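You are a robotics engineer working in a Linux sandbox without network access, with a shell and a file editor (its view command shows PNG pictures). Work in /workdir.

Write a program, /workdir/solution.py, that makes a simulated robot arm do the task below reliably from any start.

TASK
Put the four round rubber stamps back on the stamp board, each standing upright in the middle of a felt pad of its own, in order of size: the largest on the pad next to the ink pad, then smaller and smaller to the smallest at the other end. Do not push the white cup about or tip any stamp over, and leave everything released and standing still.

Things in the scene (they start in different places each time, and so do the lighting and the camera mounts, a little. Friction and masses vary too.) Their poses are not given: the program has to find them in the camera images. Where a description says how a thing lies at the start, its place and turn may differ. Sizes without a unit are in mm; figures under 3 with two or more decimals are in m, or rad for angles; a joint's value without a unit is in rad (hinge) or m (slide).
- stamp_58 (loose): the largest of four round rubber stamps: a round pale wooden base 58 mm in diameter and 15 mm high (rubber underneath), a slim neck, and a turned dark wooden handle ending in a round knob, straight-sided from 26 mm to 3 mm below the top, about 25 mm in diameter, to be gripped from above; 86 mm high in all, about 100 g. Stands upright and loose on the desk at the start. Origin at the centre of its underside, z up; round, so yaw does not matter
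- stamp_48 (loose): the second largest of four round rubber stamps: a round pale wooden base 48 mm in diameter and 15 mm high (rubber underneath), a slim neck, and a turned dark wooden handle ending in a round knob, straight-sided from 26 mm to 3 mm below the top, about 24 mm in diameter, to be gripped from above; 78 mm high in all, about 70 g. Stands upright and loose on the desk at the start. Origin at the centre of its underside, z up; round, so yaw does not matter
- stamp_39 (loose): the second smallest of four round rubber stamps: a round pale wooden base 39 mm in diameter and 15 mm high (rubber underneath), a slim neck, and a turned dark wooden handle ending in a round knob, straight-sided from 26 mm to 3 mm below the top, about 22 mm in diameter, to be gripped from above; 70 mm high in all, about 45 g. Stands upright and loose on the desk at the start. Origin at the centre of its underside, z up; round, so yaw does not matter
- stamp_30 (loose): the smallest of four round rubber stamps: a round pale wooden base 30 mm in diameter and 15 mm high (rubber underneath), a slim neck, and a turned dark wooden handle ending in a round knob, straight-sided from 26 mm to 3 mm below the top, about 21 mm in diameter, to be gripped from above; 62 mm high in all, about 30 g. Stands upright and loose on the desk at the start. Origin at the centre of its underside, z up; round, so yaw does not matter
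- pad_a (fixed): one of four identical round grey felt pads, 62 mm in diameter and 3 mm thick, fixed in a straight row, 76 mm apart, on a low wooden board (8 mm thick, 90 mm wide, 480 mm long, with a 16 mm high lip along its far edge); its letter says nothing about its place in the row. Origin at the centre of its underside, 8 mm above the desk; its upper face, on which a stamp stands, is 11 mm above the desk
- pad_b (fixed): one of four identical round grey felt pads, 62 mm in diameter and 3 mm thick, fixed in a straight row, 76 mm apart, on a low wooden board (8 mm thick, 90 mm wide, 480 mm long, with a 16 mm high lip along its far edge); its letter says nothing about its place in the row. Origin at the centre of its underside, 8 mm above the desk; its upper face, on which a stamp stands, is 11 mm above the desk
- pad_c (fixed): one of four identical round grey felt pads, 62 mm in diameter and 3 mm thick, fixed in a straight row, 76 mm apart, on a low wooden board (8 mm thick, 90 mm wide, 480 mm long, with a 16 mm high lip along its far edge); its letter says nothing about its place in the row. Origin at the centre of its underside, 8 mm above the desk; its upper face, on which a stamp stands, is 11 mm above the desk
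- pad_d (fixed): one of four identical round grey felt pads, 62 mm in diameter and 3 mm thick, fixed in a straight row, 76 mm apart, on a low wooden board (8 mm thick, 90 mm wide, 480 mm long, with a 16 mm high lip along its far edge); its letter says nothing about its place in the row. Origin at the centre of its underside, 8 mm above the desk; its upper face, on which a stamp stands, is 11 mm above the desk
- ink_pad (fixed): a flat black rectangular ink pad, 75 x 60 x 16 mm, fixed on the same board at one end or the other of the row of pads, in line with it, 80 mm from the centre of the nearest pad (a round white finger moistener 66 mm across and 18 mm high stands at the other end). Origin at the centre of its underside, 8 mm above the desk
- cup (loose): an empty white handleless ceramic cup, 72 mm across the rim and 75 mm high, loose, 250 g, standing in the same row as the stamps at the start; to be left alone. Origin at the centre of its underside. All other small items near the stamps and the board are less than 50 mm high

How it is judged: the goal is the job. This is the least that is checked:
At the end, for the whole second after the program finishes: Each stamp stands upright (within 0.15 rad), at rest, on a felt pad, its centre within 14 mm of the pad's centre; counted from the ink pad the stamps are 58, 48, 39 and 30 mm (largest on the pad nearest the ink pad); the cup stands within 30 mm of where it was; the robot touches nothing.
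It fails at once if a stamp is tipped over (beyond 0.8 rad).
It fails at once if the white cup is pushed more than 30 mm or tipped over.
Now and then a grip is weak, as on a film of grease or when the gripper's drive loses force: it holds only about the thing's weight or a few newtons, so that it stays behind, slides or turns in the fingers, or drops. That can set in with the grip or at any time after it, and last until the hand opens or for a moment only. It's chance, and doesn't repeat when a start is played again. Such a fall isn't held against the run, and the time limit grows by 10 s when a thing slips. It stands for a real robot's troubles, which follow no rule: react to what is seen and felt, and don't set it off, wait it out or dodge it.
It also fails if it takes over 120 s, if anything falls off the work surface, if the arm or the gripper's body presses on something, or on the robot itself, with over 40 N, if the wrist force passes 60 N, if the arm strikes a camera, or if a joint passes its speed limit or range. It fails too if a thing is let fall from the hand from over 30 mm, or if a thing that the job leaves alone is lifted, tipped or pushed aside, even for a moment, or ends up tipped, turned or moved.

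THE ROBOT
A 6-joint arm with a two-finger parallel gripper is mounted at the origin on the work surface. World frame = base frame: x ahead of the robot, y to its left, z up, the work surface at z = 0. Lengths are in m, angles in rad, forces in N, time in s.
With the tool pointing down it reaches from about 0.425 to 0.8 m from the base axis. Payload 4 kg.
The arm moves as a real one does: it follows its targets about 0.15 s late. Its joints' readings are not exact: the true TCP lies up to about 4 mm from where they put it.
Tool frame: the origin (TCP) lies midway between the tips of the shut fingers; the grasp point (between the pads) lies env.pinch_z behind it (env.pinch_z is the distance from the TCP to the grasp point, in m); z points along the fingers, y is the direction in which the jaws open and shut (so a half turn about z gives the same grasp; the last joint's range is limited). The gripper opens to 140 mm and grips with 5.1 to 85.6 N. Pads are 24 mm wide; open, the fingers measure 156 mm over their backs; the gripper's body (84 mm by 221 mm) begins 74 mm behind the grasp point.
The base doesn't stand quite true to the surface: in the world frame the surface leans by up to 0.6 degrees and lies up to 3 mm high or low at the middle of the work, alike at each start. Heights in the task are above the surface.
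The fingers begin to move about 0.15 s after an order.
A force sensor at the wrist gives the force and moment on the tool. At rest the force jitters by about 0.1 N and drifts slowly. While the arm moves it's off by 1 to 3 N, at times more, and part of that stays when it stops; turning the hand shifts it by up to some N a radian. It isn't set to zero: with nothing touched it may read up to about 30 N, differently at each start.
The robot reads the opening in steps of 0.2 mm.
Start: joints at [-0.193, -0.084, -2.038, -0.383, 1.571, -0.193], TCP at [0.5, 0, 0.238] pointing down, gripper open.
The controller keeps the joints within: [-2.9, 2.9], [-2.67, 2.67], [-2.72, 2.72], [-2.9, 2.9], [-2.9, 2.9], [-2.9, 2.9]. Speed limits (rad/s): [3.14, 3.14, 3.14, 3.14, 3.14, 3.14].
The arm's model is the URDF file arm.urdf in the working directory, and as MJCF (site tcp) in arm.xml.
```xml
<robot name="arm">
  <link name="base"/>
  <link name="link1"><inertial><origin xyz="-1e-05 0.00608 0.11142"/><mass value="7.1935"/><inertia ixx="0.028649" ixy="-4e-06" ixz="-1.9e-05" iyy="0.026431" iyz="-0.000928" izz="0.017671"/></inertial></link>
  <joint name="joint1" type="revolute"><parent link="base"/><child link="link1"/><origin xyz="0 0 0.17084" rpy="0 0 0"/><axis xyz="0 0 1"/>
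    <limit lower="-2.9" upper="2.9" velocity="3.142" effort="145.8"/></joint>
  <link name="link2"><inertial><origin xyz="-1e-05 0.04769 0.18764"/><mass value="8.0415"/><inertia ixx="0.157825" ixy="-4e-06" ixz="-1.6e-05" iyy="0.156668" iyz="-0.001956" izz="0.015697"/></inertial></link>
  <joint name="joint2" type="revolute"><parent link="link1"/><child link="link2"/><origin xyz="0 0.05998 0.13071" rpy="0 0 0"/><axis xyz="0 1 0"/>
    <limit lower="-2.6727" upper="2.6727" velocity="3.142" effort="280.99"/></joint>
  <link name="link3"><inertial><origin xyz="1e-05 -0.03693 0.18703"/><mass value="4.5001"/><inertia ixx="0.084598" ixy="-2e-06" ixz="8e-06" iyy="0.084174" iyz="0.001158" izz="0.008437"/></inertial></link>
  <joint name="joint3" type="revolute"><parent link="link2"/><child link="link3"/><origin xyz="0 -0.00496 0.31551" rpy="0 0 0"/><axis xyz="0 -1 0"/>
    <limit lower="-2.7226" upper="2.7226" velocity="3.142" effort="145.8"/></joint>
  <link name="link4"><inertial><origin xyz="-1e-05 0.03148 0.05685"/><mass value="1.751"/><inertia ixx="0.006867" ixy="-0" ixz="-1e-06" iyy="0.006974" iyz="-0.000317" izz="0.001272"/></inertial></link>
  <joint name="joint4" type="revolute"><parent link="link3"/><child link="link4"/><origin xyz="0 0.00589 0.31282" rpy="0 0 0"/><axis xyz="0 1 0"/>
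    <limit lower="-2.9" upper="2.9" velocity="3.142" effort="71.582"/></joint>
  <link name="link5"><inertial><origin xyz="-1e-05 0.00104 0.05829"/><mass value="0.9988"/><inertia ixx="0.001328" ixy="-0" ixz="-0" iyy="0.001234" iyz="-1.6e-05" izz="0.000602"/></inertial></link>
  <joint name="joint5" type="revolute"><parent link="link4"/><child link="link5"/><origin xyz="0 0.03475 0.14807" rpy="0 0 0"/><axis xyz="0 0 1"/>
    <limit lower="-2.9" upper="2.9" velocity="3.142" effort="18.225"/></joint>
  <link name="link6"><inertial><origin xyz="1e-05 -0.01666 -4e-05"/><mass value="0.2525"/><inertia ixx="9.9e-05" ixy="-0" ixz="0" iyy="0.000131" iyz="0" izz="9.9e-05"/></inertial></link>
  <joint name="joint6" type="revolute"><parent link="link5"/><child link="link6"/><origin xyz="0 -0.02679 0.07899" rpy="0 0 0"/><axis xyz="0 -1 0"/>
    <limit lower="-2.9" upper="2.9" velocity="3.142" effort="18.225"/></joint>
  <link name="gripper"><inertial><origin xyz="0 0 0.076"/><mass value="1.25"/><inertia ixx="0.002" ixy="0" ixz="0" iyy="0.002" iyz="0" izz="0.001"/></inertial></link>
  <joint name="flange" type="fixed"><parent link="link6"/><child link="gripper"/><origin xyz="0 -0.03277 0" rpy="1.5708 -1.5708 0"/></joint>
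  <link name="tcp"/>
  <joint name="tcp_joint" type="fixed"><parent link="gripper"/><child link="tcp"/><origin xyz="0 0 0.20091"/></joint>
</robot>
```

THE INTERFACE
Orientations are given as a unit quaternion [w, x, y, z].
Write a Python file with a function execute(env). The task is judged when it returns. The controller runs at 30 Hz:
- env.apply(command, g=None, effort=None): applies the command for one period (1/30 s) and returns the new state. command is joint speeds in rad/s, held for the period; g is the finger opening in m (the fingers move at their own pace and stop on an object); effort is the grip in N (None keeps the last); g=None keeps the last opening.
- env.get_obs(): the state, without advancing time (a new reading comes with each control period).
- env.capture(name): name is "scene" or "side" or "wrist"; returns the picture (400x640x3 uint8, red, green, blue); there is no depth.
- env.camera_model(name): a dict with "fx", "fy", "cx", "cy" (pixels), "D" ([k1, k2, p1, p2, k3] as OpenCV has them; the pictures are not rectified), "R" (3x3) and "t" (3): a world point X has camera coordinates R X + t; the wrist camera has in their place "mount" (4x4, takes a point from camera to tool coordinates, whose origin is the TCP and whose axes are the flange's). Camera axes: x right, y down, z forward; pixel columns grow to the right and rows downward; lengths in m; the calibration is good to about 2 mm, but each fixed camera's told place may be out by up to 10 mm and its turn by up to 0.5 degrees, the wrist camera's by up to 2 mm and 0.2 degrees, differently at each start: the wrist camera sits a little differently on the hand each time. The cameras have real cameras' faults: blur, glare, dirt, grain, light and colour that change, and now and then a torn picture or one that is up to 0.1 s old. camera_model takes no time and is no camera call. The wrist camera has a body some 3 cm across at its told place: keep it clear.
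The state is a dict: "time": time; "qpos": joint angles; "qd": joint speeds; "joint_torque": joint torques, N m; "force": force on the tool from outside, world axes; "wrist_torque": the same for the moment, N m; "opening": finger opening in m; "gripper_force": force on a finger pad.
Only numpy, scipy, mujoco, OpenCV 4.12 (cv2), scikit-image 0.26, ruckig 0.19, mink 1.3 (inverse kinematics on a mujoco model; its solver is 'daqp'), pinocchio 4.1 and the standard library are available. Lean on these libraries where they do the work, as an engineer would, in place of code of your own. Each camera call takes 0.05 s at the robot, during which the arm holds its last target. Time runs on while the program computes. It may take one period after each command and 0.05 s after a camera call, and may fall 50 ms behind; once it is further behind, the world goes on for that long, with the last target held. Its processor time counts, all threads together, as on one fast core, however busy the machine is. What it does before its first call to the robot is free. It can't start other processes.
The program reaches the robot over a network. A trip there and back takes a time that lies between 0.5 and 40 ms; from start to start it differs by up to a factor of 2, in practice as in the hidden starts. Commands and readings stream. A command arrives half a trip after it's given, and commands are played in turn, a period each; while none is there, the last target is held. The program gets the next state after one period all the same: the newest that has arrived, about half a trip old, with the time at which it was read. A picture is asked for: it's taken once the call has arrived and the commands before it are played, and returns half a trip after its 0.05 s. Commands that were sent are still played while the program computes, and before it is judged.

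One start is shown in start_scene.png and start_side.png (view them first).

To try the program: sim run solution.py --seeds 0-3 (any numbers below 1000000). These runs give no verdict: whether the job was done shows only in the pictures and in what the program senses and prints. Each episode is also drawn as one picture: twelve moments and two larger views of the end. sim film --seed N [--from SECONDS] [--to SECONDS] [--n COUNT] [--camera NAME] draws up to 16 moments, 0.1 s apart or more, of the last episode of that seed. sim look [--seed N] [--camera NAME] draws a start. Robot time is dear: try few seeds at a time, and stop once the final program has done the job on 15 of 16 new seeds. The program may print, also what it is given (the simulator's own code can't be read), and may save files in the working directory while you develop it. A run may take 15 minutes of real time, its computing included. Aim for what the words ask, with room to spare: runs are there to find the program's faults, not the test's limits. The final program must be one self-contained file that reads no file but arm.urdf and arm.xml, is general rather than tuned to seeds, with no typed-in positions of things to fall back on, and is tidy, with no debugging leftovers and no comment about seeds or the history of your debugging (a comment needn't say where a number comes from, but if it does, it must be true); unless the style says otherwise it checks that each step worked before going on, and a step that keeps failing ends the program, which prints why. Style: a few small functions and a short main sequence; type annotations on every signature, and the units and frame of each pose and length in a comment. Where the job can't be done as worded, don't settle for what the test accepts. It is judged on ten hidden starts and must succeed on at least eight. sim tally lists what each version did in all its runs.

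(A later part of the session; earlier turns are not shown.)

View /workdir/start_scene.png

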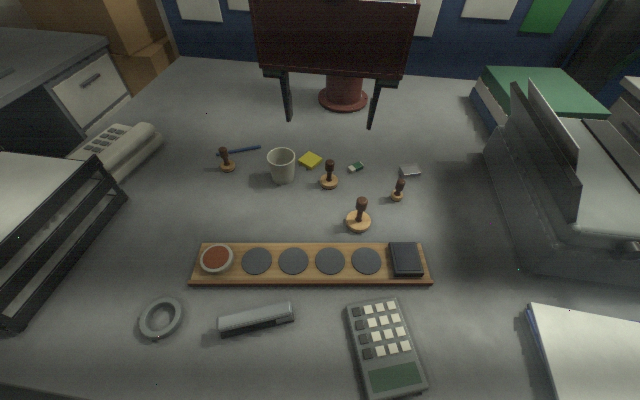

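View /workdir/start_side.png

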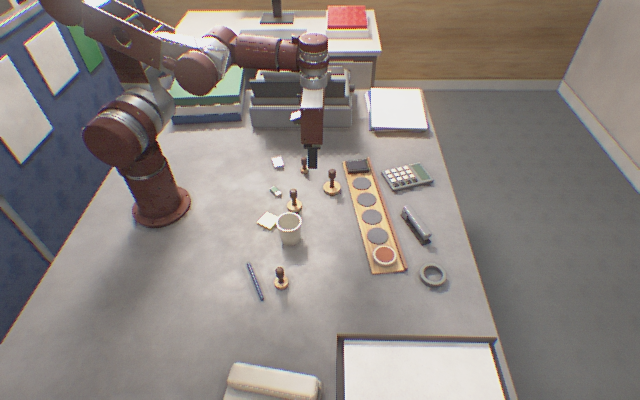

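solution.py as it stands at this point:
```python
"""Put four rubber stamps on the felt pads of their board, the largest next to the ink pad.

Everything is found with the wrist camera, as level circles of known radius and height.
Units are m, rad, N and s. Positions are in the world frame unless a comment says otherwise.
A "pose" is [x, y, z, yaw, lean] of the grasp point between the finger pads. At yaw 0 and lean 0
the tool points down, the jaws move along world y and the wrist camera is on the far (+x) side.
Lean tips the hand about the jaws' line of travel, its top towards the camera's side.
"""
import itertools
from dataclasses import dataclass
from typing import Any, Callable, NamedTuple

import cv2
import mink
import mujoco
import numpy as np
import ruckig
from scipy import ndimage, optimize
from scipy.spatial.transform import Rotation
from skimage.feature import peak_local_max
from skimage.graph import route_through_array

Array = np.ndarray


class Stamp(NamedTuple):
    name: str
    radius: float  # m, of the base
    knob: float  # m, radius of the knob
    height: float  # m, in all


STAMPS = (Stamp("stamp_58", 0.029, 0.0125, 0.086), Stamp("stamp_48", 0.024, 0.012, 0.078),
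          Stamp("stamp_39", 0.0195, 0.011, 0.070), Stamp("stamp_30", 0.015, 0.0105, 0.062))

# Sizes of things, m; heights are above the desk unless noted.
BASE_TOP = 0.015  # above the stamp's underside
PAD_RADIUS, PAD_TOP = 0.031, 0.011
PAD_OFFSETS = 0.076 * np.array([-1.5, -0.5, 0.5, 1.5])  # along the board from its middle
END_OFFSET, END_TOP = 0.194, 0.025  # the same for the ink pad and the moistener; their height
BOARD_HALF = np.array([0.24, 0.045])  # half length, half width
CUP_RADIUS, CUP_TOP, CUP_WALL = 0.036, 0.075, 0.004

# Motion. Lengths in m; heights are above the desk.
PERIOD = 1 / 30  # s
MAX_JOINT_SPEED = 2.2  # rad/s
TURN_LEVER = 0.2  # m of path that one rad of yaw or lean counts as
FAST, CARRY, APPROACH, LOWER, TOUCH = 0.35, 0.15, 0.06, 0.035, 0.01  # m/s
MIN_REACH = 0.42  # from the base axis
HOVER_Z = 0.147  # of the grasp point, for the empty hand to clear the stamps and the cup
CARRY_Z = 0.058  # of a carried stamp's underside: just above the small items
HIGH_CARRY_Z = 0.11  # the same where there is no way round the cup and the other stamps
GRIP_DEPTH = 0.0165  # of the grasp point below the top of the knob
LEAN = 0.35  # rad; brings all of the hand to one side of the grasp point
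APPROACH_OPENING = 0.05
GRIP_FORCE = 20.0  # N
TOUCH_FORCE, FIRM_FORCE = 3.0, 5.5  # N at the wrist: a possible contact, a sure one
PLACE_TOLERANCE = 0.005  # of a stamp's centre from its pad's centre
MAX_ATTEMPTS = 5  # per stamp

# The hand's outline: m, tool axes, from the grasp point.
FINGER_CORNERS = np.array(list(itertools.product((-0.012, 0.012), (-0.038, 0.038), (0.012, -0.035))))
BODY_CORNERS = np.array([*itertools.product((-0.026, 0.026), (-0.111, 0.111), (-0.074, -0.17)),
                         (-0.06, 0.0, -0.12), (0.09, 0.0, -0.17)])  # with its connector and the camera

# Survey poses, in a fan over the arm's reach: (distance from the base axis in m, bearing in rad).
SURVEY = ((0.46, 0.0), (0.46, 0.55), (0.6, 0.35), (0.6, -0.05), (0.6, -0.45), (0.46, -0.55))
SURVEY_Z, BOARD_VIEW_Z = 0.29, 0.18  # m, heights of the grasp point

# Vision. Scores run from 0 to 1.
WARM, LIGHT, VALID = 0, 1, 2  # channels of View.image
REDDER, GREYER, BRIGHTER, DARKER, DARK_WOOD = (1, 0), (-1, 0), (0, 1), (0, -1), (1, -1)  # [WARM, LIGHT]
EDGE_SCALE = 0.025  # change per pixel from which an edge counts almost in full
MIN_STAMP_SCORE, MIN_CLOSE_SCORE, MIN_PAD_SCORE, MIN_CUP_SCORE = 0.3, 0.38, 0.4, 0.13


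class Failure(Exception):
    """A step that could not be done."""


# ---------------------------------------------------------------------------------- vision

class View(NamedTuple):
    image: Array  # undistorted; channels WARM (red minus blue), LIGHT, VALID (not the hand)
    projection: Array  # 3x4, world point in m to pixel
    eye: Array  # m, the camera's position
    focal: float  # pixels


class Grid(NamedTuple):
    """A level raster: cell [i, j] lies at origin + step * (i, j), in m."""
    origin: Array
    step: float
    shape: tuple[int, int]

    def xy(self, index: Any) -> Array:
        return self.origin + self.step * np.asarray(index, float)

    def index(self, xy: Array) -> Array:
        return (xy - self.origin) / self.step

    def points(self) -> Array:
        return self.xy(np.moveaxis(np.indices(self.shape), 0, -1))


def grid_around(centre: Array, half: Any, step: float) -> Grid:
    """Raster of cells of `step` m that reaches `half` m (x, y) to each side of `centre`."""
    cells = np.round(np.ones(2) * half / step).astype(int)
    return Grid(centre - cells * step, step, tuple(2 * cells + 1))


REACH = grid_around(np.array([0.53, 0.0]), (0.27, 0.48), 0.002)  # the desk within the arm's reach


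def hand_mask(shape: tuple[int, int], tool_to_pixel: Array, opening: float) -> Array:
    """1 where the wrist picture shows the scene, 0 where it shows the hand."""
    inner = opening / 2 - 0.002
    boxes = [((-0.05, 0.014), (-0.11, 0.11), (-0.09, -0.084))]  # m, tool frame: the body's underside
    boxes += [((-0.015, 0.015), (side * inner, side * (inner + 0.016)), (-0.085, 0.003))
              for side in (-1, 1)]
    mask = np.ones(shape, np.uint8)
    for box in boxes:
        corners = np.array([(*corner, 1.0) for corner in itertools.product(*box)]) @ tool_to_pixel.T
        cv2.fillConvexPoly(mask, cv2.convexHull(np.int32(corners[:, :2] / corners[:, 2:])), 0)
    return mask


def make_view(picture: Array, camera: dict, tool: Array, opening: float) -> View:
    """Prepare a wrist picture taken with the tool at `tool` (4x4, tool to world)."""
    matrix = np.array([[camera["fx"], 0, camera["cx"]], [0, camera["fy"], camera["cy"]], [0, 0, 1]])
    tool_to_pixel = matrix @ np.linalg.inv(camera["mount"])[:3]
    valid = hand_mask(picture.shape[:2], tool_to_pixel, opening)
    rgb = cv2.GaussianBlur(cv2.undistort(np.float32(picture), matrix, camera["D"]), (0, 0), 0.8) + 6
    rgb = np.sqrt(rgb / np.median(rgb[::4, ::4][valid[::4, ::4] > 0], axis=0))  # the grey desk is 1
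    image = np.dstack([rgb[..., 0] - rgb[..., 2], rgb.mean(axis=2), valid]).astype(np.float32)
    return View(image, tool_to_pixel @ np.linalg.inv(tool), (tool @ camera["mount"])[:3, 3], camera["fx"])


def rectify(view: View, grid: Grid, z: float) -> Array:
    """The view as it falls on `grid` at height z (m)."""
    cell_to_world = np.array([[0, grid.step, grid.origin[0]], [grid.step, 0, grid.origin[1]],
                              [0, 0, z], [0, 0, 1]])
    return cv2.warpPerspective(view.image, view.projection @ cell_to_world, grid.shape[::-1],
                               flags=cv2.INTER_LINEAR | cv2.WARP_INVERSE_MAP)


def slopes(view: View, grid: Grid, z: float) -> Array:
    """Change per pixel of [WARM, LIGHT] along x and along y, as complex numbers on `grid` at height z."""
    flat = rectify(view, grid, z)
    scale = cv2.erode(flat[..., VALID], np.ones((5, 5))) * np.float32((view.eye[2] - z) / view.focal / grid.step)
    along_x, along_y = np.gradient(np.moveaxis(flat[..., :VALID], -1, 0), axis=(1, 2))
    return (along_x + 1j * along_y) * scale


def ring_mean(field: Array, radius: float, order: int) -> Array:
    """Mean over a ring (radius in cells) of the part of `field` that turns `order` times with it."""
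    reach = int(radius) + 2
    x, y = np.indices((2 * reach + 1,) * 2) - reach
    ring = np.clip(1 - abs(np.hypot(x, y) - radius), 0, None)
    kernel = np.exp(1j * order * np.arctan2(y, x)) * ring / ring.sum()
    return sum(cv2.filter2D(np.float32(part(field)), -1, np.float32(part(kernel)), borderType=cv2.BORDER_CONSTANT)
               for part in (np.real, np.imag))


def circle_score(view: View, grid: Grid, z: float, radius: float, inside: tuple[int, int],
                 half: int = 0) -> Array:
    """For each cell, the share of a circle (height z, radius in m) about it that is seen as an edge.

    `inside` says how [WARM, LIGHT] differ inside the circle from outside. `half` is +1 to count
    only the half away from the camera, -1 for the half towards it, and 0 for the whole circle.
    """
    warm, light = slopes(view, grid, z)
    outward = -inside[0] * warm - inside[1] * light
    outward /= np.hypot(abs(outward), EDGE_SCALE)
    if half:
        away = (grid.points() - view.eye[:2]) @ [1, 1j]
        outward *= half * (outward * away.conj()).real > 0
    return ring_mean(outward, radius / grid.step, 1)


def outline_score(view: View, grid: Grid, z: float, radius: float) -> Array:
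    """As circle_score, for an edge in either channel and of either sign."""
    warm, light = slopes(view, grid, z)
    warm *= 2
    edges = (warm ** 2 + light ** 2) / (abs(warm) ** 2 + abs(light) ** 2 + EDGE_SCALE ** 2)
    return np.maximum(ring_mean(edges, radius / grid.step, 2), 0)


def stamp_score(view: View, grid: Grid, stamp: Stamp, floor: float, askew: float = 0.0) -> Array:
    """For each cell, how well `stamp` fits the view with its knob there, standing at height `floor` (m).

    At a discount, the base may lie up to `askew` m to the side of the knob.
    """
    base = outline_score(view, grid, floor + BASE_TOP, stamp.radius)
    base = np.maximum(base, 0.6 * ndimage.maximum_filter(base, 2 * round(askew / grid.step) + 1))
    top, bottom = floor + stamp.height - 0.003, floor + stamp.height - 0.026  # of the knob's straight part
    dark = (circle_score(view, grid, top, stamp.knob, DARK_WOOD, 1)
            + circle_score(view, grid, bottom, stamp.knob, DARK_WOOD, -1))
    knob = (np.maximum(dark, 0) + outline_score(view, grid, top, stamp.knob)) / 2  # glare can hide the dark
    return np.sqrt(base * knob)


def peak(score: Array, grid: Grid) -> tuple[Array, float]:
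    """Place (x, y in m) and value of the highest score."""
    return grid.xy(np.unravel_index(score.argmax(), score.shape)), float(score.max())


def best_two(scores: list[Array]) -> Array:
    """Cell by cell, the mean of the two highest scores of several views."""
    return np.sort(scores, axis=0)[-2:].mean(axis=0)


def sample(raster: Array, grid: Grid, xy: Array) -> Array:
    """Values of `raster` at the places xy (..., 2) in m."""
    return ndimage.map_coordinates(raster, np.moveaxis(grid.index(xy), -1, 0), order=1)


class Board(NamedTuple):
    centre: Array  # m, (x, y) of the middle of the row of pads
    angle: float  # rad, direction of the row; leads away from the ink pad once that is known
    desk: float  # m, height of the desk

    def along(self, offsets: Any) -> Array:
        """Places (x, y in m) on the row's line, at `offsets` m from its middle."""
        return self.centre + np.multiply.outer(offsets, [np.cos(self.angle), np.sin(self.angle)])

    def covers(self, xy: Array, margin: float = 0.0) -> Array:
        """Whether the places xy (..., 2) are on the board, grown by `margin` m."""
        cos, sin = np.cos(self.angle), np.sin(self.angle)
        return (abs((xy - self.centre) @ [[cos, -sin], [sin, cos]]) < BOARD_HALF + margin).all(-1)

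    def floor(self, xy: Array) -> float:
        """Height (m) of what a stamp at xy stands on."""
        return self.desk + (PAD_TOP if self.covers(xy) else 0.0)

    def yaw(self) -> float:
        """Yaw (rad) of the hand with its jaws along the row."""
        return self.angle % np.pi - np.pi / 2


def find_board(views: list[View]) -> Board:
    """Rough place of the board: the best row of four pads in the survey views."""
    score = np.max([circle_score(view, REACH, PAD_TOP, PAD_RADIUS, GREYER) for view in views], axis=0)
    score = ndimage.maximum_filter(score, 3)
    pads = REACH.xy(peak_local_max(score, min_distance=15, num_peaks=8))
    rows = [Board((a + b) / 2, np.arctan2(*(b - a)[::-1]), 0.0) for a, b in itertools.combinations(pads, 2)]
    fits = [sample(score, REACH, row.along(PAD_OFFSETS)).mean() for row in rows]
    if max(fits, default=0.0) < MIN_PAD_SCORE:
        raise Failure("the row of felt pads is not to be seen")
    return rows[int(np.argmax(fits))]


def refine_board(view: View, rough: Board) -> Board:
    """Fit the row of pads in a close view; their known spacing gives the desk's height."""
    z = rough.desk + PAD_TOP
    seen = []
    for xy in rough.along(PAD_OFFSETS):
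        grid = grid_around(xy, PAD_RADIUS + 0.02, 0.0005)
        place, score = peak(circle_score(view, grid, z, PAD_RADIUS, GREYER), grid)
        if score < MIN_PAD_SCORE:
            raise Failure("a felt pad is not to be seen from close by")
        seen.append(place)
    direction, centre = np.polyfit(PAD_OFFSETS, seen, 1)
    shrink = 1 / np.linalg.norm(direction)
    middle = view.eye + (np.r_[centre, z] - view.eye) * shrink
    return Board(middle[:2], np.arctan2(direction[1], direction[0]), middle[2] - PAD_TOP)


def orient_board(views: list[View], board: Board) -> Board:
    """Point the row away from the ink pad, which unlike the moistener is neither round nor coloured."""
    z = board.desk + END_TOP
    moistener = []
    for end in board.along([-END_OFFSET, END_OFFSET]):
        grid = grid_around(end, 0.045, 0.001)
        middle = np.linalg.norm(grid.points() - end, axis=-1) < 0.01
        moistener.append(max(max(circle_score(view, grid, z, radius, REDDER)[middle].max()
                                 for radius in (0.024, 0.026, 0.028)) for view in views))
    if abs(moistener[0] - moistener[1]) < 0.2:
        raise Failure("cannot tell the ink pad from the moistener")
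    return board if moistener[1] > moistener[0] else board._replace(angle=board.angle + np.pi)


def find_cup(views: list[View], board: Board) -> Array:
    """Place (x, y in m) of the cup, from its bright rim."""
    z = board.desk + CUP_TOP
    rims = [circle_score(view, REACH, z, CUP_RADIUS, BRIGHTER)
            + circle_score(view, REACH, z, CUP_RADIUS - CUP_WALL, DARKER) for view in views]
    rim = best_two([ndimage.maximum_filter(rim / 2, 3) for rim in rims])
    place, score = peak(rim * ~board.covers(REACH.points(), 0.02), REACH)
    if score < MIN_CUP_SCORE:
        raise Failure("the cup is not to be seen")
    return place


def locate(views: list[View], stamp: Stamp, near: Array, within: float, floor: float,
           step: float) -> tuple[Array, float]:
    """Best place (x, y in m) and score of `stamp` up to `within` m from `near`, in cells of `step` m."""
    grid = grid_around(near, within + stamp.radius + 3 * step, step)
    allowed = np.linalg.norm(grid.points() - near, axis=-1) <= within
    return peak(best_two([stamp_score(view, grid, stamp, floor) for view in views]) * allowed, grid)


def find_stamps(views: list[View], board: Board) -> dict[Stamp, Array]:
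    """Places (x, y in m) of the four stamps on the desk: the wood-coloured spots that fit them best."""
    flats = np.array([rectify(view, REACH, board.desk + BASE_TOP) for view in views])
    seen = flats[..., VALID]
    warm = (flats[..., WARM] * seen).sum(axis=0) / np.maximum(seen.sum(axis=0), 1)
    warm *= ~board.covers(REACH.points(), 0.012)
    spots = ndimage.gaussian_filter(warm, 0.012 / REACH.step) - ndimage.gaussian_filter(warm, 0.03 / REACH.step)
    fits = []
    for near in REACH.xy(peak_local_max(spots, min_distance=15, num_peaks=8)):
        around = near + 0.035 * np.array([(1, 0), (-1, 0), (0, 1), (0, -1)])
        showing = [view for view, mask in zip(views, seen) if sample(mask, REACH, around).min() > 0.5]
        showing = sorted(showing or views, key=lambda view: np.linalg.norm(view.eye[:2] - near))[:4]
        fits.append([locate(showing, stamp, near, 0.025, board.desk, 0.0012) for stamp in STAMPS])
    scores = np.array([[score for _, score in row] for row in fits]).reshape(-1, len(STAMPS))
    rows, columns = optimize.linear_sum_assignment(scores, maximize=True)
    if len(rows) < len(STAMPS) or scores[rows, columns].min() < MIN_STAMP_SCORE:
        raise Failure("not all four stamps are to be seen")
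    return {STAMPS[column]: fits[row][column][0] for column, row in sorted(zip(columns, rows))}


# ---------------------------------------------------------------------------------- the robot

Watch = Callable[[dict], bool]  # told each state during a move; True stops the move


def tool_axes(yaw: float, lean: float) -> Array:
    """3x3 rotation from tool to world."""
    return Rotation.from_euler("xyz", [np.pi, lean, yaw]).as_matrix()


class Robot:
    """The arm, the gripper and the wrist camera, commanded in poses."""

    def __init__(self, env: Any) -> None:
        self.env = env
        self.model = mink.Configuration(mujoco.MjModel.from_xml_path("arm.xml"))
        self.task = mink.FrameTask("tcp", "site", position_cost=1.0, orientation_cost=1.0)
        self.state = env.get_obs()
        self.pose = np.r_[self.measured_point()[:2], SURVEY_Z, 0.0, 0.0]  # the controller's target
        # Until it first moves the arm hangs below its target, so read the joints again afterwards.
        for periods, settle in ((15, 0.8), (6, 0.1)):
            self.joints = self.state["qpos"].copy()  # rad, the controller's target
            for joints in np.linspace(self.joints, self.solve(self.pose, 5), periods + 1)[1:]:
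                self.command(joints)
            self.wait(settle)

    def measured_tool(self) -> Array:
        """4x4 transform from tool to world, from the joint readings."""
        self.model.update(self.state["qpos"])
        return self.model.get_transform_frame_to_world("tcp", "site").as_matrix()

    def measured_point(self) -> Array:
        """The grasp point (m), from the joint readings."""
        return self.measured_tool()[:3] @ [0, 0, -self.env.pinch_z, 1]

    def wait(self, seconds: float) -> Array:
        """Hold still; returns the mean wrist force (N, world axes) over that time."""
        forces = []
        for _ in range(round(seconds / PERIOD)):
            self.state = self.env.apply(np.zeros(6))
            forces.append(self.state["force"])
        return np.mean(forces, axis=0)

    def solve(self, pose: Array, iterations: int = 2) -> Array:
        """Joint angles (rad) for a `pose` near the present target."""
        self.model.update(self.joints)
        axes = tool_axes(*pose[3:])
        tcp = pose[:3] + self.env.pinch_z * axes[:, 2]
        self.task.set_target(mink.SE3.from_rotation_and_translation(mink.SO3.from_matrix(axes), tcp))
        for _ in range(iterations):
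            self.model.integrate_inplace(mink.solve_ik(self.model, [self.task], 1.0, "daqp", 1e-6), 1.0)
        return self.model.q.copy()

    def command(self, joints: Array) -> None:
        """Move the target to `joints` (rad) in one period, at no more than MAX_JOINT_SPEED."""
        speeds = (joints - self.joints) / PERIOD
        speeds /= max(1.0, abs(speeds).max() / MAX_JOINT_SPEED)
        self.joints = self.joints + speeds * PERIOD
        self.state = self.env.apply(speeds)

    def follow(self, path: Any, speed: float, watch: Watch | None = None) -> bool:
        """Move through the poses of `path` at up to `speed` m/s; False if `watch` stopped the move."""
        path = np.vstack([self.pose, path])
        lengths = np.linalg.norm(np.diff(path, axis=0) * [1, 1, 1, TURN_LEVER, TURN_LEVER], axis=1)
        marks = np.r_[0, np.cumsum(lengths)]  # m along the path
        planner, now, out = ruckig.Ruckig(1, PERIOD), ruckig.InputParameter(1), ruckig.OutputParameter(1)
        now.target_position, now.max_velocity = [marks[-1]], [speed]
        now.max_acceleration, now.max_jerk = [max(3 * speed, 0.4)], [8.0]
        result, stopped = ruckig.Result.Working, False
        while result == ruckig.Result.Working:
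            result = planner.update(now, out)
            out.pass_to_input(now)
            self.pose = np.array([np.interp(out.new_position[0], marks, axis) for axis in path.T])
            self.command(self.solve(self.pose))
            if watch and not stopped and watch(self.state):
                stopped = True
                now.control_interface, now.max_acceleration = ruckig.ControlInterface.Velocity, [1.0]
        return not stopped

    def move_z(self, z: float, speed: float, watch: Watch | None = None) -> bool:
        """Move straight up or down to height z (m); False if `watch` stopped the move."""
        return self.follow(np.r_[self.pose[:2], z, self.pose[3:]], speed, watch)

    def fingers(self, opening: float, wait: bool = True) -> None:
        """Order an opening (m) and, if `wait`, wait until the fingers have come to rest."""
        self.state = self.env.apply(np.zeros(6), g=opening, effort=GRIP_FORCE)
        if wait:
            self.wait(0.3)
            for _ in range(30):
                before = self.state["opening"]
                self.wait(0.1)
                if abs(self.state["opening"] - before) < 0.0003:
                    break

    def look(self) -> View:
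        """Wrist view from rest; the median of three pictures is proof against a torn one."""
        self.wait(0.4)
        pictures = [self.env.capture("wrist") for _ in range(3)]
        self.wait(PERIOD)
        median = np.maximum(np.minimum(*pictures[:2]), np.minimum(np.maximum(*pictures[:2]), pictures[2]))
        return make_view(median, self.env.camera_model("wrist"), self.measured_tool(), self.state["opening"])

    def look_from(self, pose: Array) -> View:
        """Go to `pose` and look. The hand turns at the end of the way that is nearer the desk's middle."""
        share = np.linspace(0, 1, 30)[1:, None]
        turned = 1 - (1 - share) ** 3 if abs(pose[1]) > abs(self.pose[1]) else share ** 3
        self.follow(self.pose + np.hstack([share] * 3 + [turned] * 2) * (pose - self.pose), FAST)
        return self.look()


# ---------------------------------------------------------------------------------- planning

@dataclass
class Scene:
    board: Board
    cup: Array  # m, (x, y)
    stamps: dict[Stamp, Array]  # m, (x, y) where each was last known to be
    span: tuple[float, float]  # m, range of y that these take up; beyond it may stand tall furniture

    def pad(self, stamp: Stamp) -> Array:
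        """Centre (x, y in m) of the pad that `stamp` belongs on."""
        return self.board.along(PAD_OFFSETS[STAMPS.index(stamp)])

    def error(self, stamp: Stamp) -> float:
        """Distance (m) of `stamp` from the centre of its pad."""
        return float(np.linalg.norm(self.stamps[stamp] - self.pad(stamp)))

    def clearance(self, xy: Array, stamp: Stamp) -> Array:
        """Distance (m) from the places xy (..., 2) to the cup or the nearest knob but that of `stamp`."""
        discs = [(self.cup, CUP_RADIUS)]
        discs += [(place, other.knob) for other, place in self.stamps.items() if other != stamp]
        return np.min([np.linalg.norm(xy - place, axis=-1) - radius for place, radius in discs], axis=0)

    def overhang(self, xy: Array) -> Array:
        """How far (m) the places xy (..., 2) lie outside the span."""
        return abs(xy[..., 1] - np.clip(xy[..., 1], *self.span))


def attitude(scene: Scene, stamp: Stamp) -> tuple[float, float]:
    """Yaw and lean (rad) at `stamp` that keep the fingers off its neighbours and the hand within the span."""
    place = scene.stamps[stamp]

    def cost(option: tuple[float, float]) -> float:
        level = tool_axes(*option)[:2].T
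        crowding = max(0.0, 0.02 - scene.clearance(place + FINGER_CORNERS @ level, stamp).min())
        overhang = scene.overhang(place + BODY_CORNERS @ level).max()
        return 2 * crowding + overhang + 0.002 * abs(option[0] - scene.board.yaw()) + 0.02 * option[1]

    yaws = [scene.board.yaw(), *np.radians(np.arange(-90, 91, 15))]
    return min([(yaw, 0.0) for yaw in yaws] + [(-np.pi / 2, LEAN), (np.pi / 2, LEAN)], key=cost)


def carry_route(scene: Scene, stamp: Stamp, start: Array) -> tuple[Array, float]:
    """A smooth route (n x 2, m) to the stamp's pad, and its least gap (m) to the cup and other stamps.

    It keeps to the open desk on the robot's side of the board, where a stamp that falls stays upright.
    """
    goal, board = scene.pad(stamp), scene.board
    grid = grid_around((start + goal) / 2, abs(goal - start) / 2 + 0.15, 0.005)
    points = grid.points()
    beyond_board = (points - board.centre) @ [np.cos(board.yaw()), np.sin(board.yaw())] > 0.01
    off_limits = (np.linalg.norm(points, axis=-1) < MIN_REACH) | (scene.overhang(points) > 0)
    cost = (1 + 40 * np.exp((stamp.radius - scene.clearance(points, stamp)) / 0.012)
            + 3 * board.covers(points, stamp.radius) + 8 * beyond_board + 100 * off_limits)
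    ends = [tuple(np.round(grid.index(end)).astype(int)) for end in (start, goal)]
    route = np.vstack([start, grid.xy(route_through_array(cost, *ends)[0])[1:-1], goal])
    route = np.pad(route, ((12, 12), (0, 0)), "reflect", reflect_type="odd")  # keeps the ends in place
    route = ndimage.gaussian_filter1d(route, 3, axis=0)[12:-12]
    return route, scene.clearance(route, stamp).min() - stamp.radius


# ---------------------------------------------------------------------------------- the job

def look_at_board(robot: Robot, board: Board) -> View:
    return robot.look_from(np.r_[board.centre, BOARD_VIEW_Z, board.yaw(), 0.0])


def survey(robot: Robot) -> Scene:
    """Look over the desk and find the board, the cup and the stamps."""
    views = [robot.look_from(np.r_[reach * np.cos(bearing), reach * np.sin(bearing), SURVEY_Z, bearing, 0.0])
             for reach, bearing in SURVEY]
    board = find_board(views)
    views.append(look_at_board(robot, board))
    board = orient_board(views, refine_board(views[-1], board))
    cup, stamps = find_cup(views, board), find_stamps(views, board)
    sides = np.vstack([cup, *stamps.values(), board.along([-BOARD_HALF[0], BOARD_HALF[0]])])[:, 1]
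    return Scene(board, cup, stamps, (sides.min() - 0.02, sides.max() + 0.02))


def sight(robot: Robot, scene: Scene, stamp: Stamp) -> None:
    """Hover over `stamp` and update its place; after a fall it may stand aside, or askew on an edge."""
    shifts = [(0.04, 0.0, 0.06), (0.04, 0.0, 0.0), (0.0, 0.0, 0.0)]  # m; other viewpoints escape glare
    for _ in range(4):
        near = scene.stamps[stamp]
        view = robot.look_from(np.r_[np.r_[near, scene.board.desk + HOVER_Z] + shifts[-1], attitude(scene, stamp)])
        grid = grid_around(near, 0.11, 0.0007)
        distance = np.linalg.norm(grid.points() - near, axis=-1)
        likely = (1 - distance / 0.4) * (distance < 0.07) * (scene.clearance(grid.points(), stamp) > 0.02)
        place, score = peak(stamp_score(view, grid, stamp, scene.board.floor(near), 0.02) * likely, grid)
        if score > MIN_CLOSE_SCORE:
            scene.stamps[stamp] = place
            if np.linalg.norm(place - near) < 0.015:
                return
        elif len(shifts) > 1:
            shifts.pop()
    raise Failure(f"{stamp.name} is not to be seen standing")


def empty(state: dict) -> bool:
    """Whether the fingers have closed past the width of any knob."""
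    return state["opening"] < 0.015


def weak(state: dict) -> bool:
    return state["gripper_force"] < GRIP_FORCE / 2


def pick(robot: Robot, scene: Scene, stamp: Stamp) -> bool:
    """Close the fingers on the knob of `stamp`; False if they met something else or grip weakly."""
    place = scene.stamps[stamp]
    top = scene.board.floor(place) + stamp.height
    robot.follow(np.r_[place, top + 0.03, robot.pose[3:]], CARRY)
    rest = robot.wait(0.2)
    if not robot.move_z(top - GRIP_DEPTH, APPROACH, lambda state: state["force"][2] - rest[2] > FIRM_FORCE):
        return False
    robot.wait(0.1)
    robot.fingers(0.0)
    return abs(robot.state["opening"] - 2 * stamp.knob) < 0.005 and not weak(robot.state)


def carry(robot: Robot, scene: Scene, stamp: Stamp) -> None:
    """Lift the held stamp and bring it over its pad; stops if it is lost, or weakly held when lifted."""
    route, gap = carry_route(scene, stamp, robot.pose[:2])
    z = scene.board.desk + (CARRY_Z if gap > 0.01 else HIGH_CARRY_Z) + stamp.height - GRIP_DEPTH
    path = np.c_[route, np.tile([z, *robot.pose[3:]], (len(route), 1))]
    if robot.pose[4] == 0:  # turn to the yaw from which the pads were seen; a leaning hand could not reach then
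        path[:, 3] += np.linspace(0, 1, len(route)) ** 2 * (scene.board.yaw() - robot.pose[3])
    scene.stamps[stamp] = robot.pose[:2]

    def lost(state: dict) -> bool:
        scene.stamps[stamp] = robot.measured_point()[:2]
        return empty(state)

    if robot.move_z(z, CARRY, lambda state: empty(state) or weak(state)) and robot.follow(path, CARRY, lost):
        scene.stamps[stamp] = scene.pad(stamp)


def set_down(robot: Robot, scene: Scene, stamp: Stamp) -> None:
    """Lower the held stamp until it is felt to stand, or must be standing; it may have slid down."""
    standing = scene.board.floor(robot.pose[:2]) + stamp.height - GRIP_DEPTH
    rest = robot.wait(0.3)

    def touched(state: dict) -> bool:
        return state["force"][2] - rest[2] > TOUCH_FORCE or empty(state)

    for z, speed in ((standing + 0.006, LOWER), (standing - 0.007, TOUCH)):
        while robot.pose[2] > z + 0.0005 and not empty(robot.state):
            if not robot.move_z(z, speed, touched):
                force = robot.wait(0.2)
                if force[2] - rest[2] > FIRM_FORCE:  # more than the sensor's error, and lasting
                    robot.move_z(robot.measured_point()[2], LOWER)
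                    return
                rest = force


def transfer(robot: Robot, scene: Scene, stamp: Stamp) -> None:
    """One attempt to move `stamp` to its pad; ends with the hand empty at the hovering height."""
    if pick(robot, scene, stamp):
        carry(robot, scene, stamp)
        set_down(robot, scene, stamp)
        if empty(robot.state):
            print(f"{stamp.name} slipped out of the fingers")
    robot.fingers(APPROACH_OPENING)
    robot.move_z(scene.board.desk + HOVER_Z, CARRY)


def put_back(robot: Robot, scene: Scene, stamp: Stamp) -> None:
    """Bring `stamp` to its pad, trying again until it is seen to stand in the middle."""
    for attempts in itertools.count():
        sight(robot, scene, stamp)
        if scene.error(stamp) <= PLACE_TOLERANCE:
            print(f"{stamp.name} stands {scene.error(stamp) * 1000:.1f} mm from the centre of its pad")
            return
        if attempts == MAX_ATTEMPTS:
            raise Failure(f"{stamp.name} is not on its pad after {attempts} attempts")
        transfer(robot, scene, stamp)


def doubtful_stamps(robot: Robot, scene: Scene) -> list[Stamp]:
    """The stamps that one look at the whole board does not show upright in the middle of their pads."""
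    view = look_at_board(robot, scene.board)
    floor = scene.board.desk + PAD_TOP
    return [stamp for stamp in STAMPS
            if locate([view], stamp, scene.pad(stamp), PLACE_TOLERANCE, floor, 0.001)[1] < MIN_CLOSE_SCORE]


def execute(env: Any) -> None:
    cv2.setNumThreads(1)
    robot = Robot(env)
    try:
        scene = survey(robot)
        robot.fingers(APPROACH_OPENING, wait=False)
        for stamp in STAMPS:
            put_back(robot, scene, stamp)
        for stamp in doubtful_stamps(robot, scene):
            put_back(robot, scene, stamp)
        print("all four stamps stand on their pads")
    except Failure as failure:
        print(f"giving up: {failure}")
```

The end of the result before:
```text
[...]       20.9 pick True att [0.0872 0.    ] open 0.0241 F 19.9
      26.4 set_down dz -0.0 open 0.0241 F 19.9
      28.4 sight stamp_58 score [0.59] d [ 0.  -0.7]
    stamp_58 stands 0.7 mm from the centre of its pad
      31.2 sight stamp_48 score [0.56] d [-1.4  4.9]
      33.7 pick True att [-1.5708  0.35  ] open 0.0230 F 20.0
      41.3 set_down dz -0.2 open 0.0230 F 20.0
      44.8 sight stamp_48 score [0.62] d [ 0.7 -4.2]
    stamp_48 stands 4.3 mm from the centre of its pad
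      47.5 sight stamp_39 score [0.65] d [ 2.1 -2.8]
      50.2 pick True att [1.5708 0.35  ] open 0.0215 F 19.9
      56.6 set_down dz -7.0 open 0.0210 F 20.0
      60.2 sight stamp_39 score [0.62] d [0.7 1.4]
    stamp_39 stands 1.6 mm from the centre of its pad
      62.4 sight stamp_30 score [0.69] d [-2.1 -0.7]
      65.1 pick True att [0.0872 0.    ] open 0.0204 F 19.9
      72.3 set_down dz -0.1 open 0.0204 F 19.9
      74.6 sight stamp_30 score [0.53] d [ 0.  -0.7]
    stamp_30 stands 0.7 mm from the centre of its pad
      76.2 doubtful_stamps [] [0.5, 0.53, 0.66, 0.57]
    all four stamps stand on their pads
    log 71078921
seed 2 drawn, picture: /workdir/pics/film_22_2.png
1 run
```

```bash
cd /workdir; python - <<'E'
s=open('solution.py').read()
a='''        if empty(robot.state):
            print(f"{stamp.name} slipped out of the fingers")
    robot.fingers(APPROACH_OPENING)
    robot.move_z(scene.board.desk + HOVER_Z, CARRY)
'''
b='''    if empty(robot.state):
        print(f"{stamp.name} is not in the fingers")
    else:
        robot.fingers(APPROACH_OPENING)
    robot.move_z(scene.board.desk + HOVER_Z, CARRY)
    robot.fingers(APPROACH_OPENING, wait=False)
'''
assert a in s
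open('solution.py','w').write(s.replace(a,b))
E
sim film --seed 8 --from 55.5 --to 66 --n 6 --camera scene
cat > inj.py <<'E'

# ---- forced drops
_c0=carry; _done=set()
def carry(robot,scene,stamp):
    if stamp in _done or stamp==STAMPS[2]: return _c0(robot,scene,stamp)
    _done.add(stamp); env=_E[0]; ap=env.apply; n=[0]
    def apply(c,**k):
        if n[0]==0 and scene.board.covers(robot.pose[:2],{0:0.028,1:0.06,3:0.035}[STAMPS.index(stamp)]): n[0]=1; k=dict(g=0.034)
        elif n[0]:
            n[0]+=1
            if n[0]==7: k=dict(g=0.0)
        return ap(c,**k)
    env.apply=apply
    try: return _c0(robot,scene,stamp)
    finally: del env.apply
E
cat solution.py hook.py inj.py > dev2.py; sim run dev2.py --seeds 10-11; ls -t pics | head -4
```

```text
picture: /workdir/pics/part_2_8.png
seed 10: ran (30.5 s, 3.23 s of it while the program computed)
  peaks (forces smoothed over 0.04 s; joint_speed as a share of its limit): {'wrist_N': 2.25, 'joint_speed': 0.51}
  printed:
      14.2 survey [ 0.6356 -0.0206] -1.86 desk -0.0032 cup [ 0.462 -0.26 ] [[0.551, 0.178], [0.475, 0.254], [0.497, -0.103], [0.49, 0.067]]
      18.4 sight stamp_58 score [0.78] d [ 0.7 -0.7]
      20.9 pick True att [-1.0472  0.    ] open 0.0241 F 20.0
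      23.2 carry STOPPED at [ 0.6535  0.1041  0.1243 -0.4756  0.    ]
      23.6 set_down dz 47.0 open 0.0004 F 0.0
    stamp_58 is not in the fingers
    giving up: stamp_58 is not to be seen standing
    log 72604870
seed 11: ran (31.27 s, 4.12 s of it while the program computed)
  peaks (forces smoothed over 0.04 s; joint_speed as a share of its limit): {'wrist_N': 2.51, 'joint_speed': 0.31}
  printed:
      14.4 survey [ 0.6168 -0.0049] 4.53 desk -0.0036 cup [ 0.442 -0.302] [[0.457, 0.15], [0.438, 0.263], [0.438, -0.139], [0.445, -0.022]]
      19.2 sight stamp_58 score [0.75] d [-2.8  0.7]
      21.7 pick True att [-0.1856  0.    ] open 0.0241 F 19.9
      24.2 carry STOPPED at [ 0.6364  0.1073  0.1239 -0.1856  0.    ]
      24.5 set_down dz 47.0 open 0.0004 F 0.0
    stamp_58 is not in the fingers
    giving up: stamp_58 is not to be seen standing
    log 72604868
seed 10 drawn, picture: /workdir/pics/film_24_10.png
seed 11 drawn, picture: /workdir/pics/film_24_11.png
2 run
film_24_11.png
film_24_10.png
part_2_8.png
film_22_2.png
```

```bash
cd /workdir; python - <<'E'
import pickle,cv2,numpy as np
o=[]
for f in ('72604870','72604868'):
    L=pickle.load(open(f'data/r{f}.pkl','rb')); o.append(np.hstack([L['views'][-4][0],L['views'][-1][0],L['last'][1]]))
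cv2.imwrite('m.png',np.vstack(o)[...,::-1])
E
sim film --seed 10 --from 22.6 --to 24.1 --n 16 --camera side
```

View /workdir/m.png

View /workdir/pics/part_2_8.png

```text
picture: /workdir/pics/part_3_10.png
```

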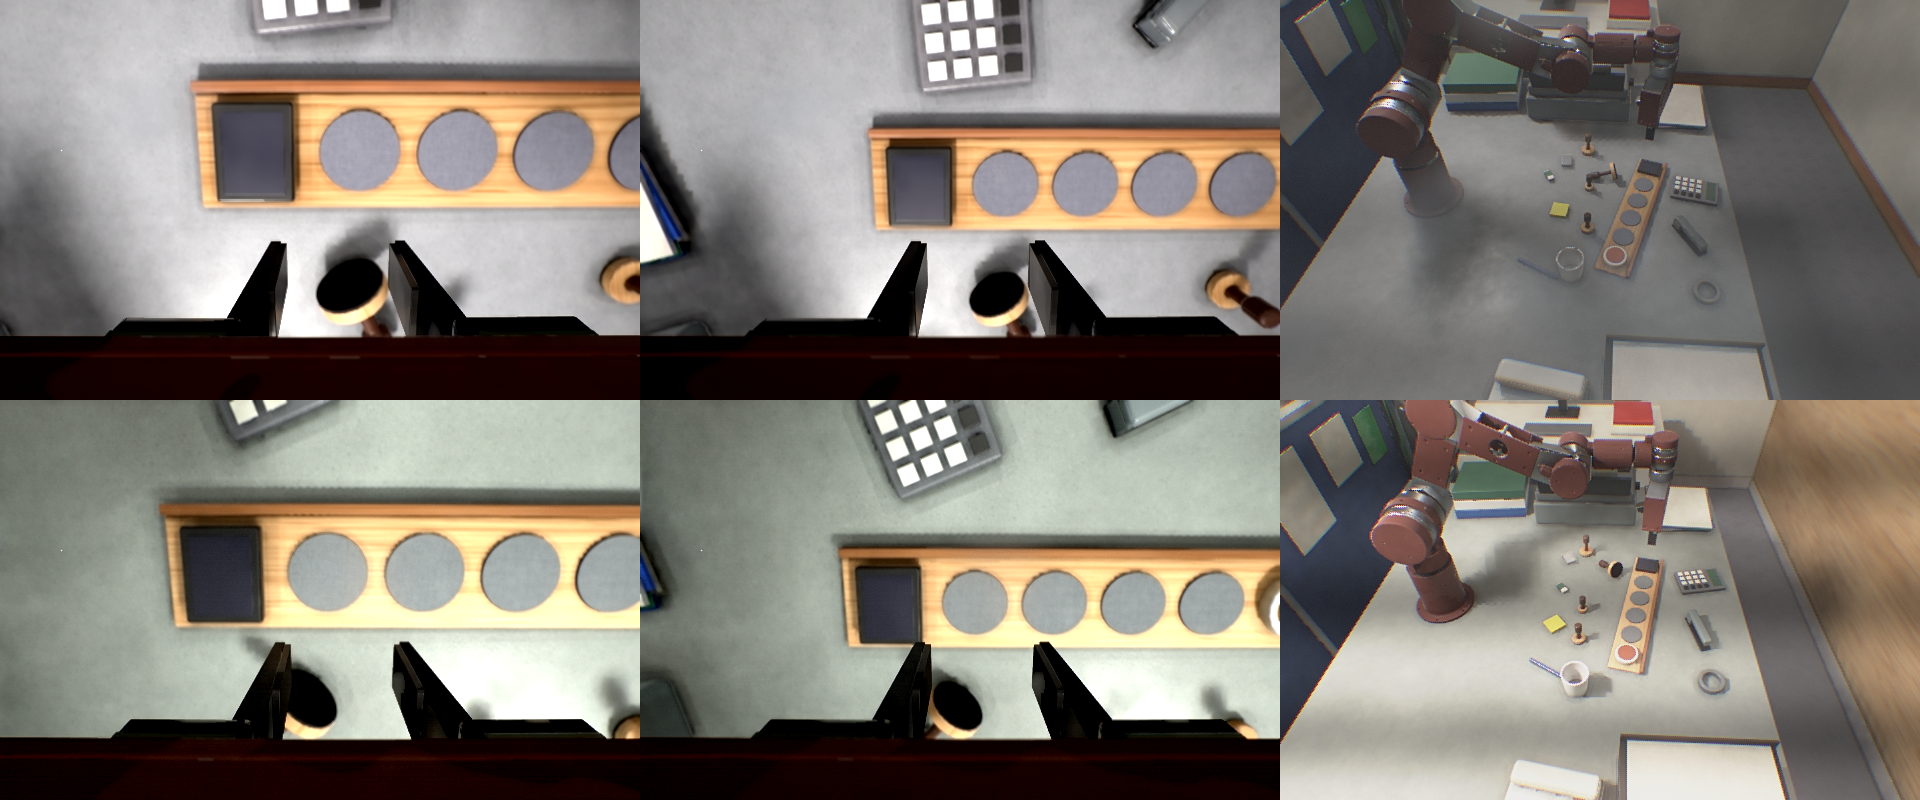

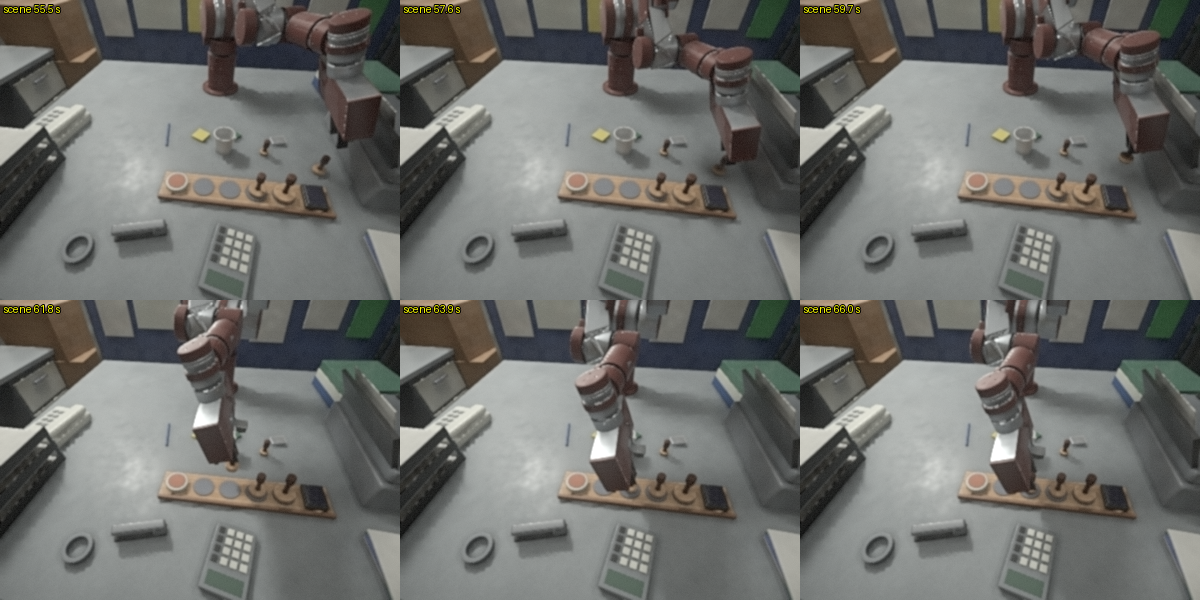

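```bash
cd /workdir; python - <<'E'
s=open('inj.py').read()
s=s.replace("scene.board.covers(robot.pose[:2],{0:0.028,1:0.06,3:0.035}[STAMPS.index(stamp)])","(np.linalg.norm(robot.pose[:2]-scene.pad(stamp))<.035 if stamp==STAMPS[1] else np.linalg.norm(robot.pose[:2]-p0)>.012)").replace("n=[0]\n","n=[0]; p0=robot.pose[:2].copy()\n")
open('inj.py','w').write(s)
E
cat solution.py hook.py inj.py > dev2.py; sim run dev2.py --seeds 11-12
```

```text
seed 11: ran (30.11 s, 3.47 s of it while the program computed)
  peaks (forces smoothed over 0.04 s; joint_speed as a share of its limit): {'wrist_N': 2.51, 'joint_speed': 0.31}
  printed:
      14.2 survey [ 0.6169 -0.0049] 4.53 desk -0.0038 cup [ 0.442 -0.302] [[0.457, 0.15], [0.438, 0.263], [0.438, -0.139], [0.445, -0.022]]
      18.5 sight stamp_58 score [0.75] d [-2.8  0.7]
      21.0 pick True att [-0.1836  0.    ] open 0.0241 F 19.9
      22.9 carry STOPPED at [ 0.5514  0.1174  0.1237 -0.1836  0.    ]
      23.2 set_down dz 47.0 open 0.0004 F 0.0
    stamp_58 is not in the fingers
    giving up: stamp_58 is not to be seen standing
    log 73634052
seed 12: ran (29.88 s, 3.33 s of it while the program computed)
  peaks (forces smoothed over 0.04 s; joint_speed as a share of its limit): {'wrist_N': 2.46, 'joint_speed': 0.31}
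  printed:
      14.4 survey [0.6683 0.1002] 4.93 desk -0.0012 cup [0.468 0.17 ] [[0.562, -0.076], [0.411, 0.304], [0.36, -0.35], [0.481, 0.037]]
      18.4 sight stamp_58 score [0.74] d [-0.7 -0. ]
      20.9 pick True att [0.2218 0.    ] open 0.0241 F 20.0
      22.7 carry STOPPED at [0.5924 0.0152 0.1263 0.2218 0.    ]
      23.0 set_down dz 47.0 open 0.0004 F 0.0
    stamp_58 is not in the fingers
    giving up: stamp_58 is not to be seen standing
    log 73634055
seed 11 drawn, picture: /workdir/pics/film_26_11.png
seed 12 drawn, picture: /workdir/pics/film_26_12.png
2 run
```

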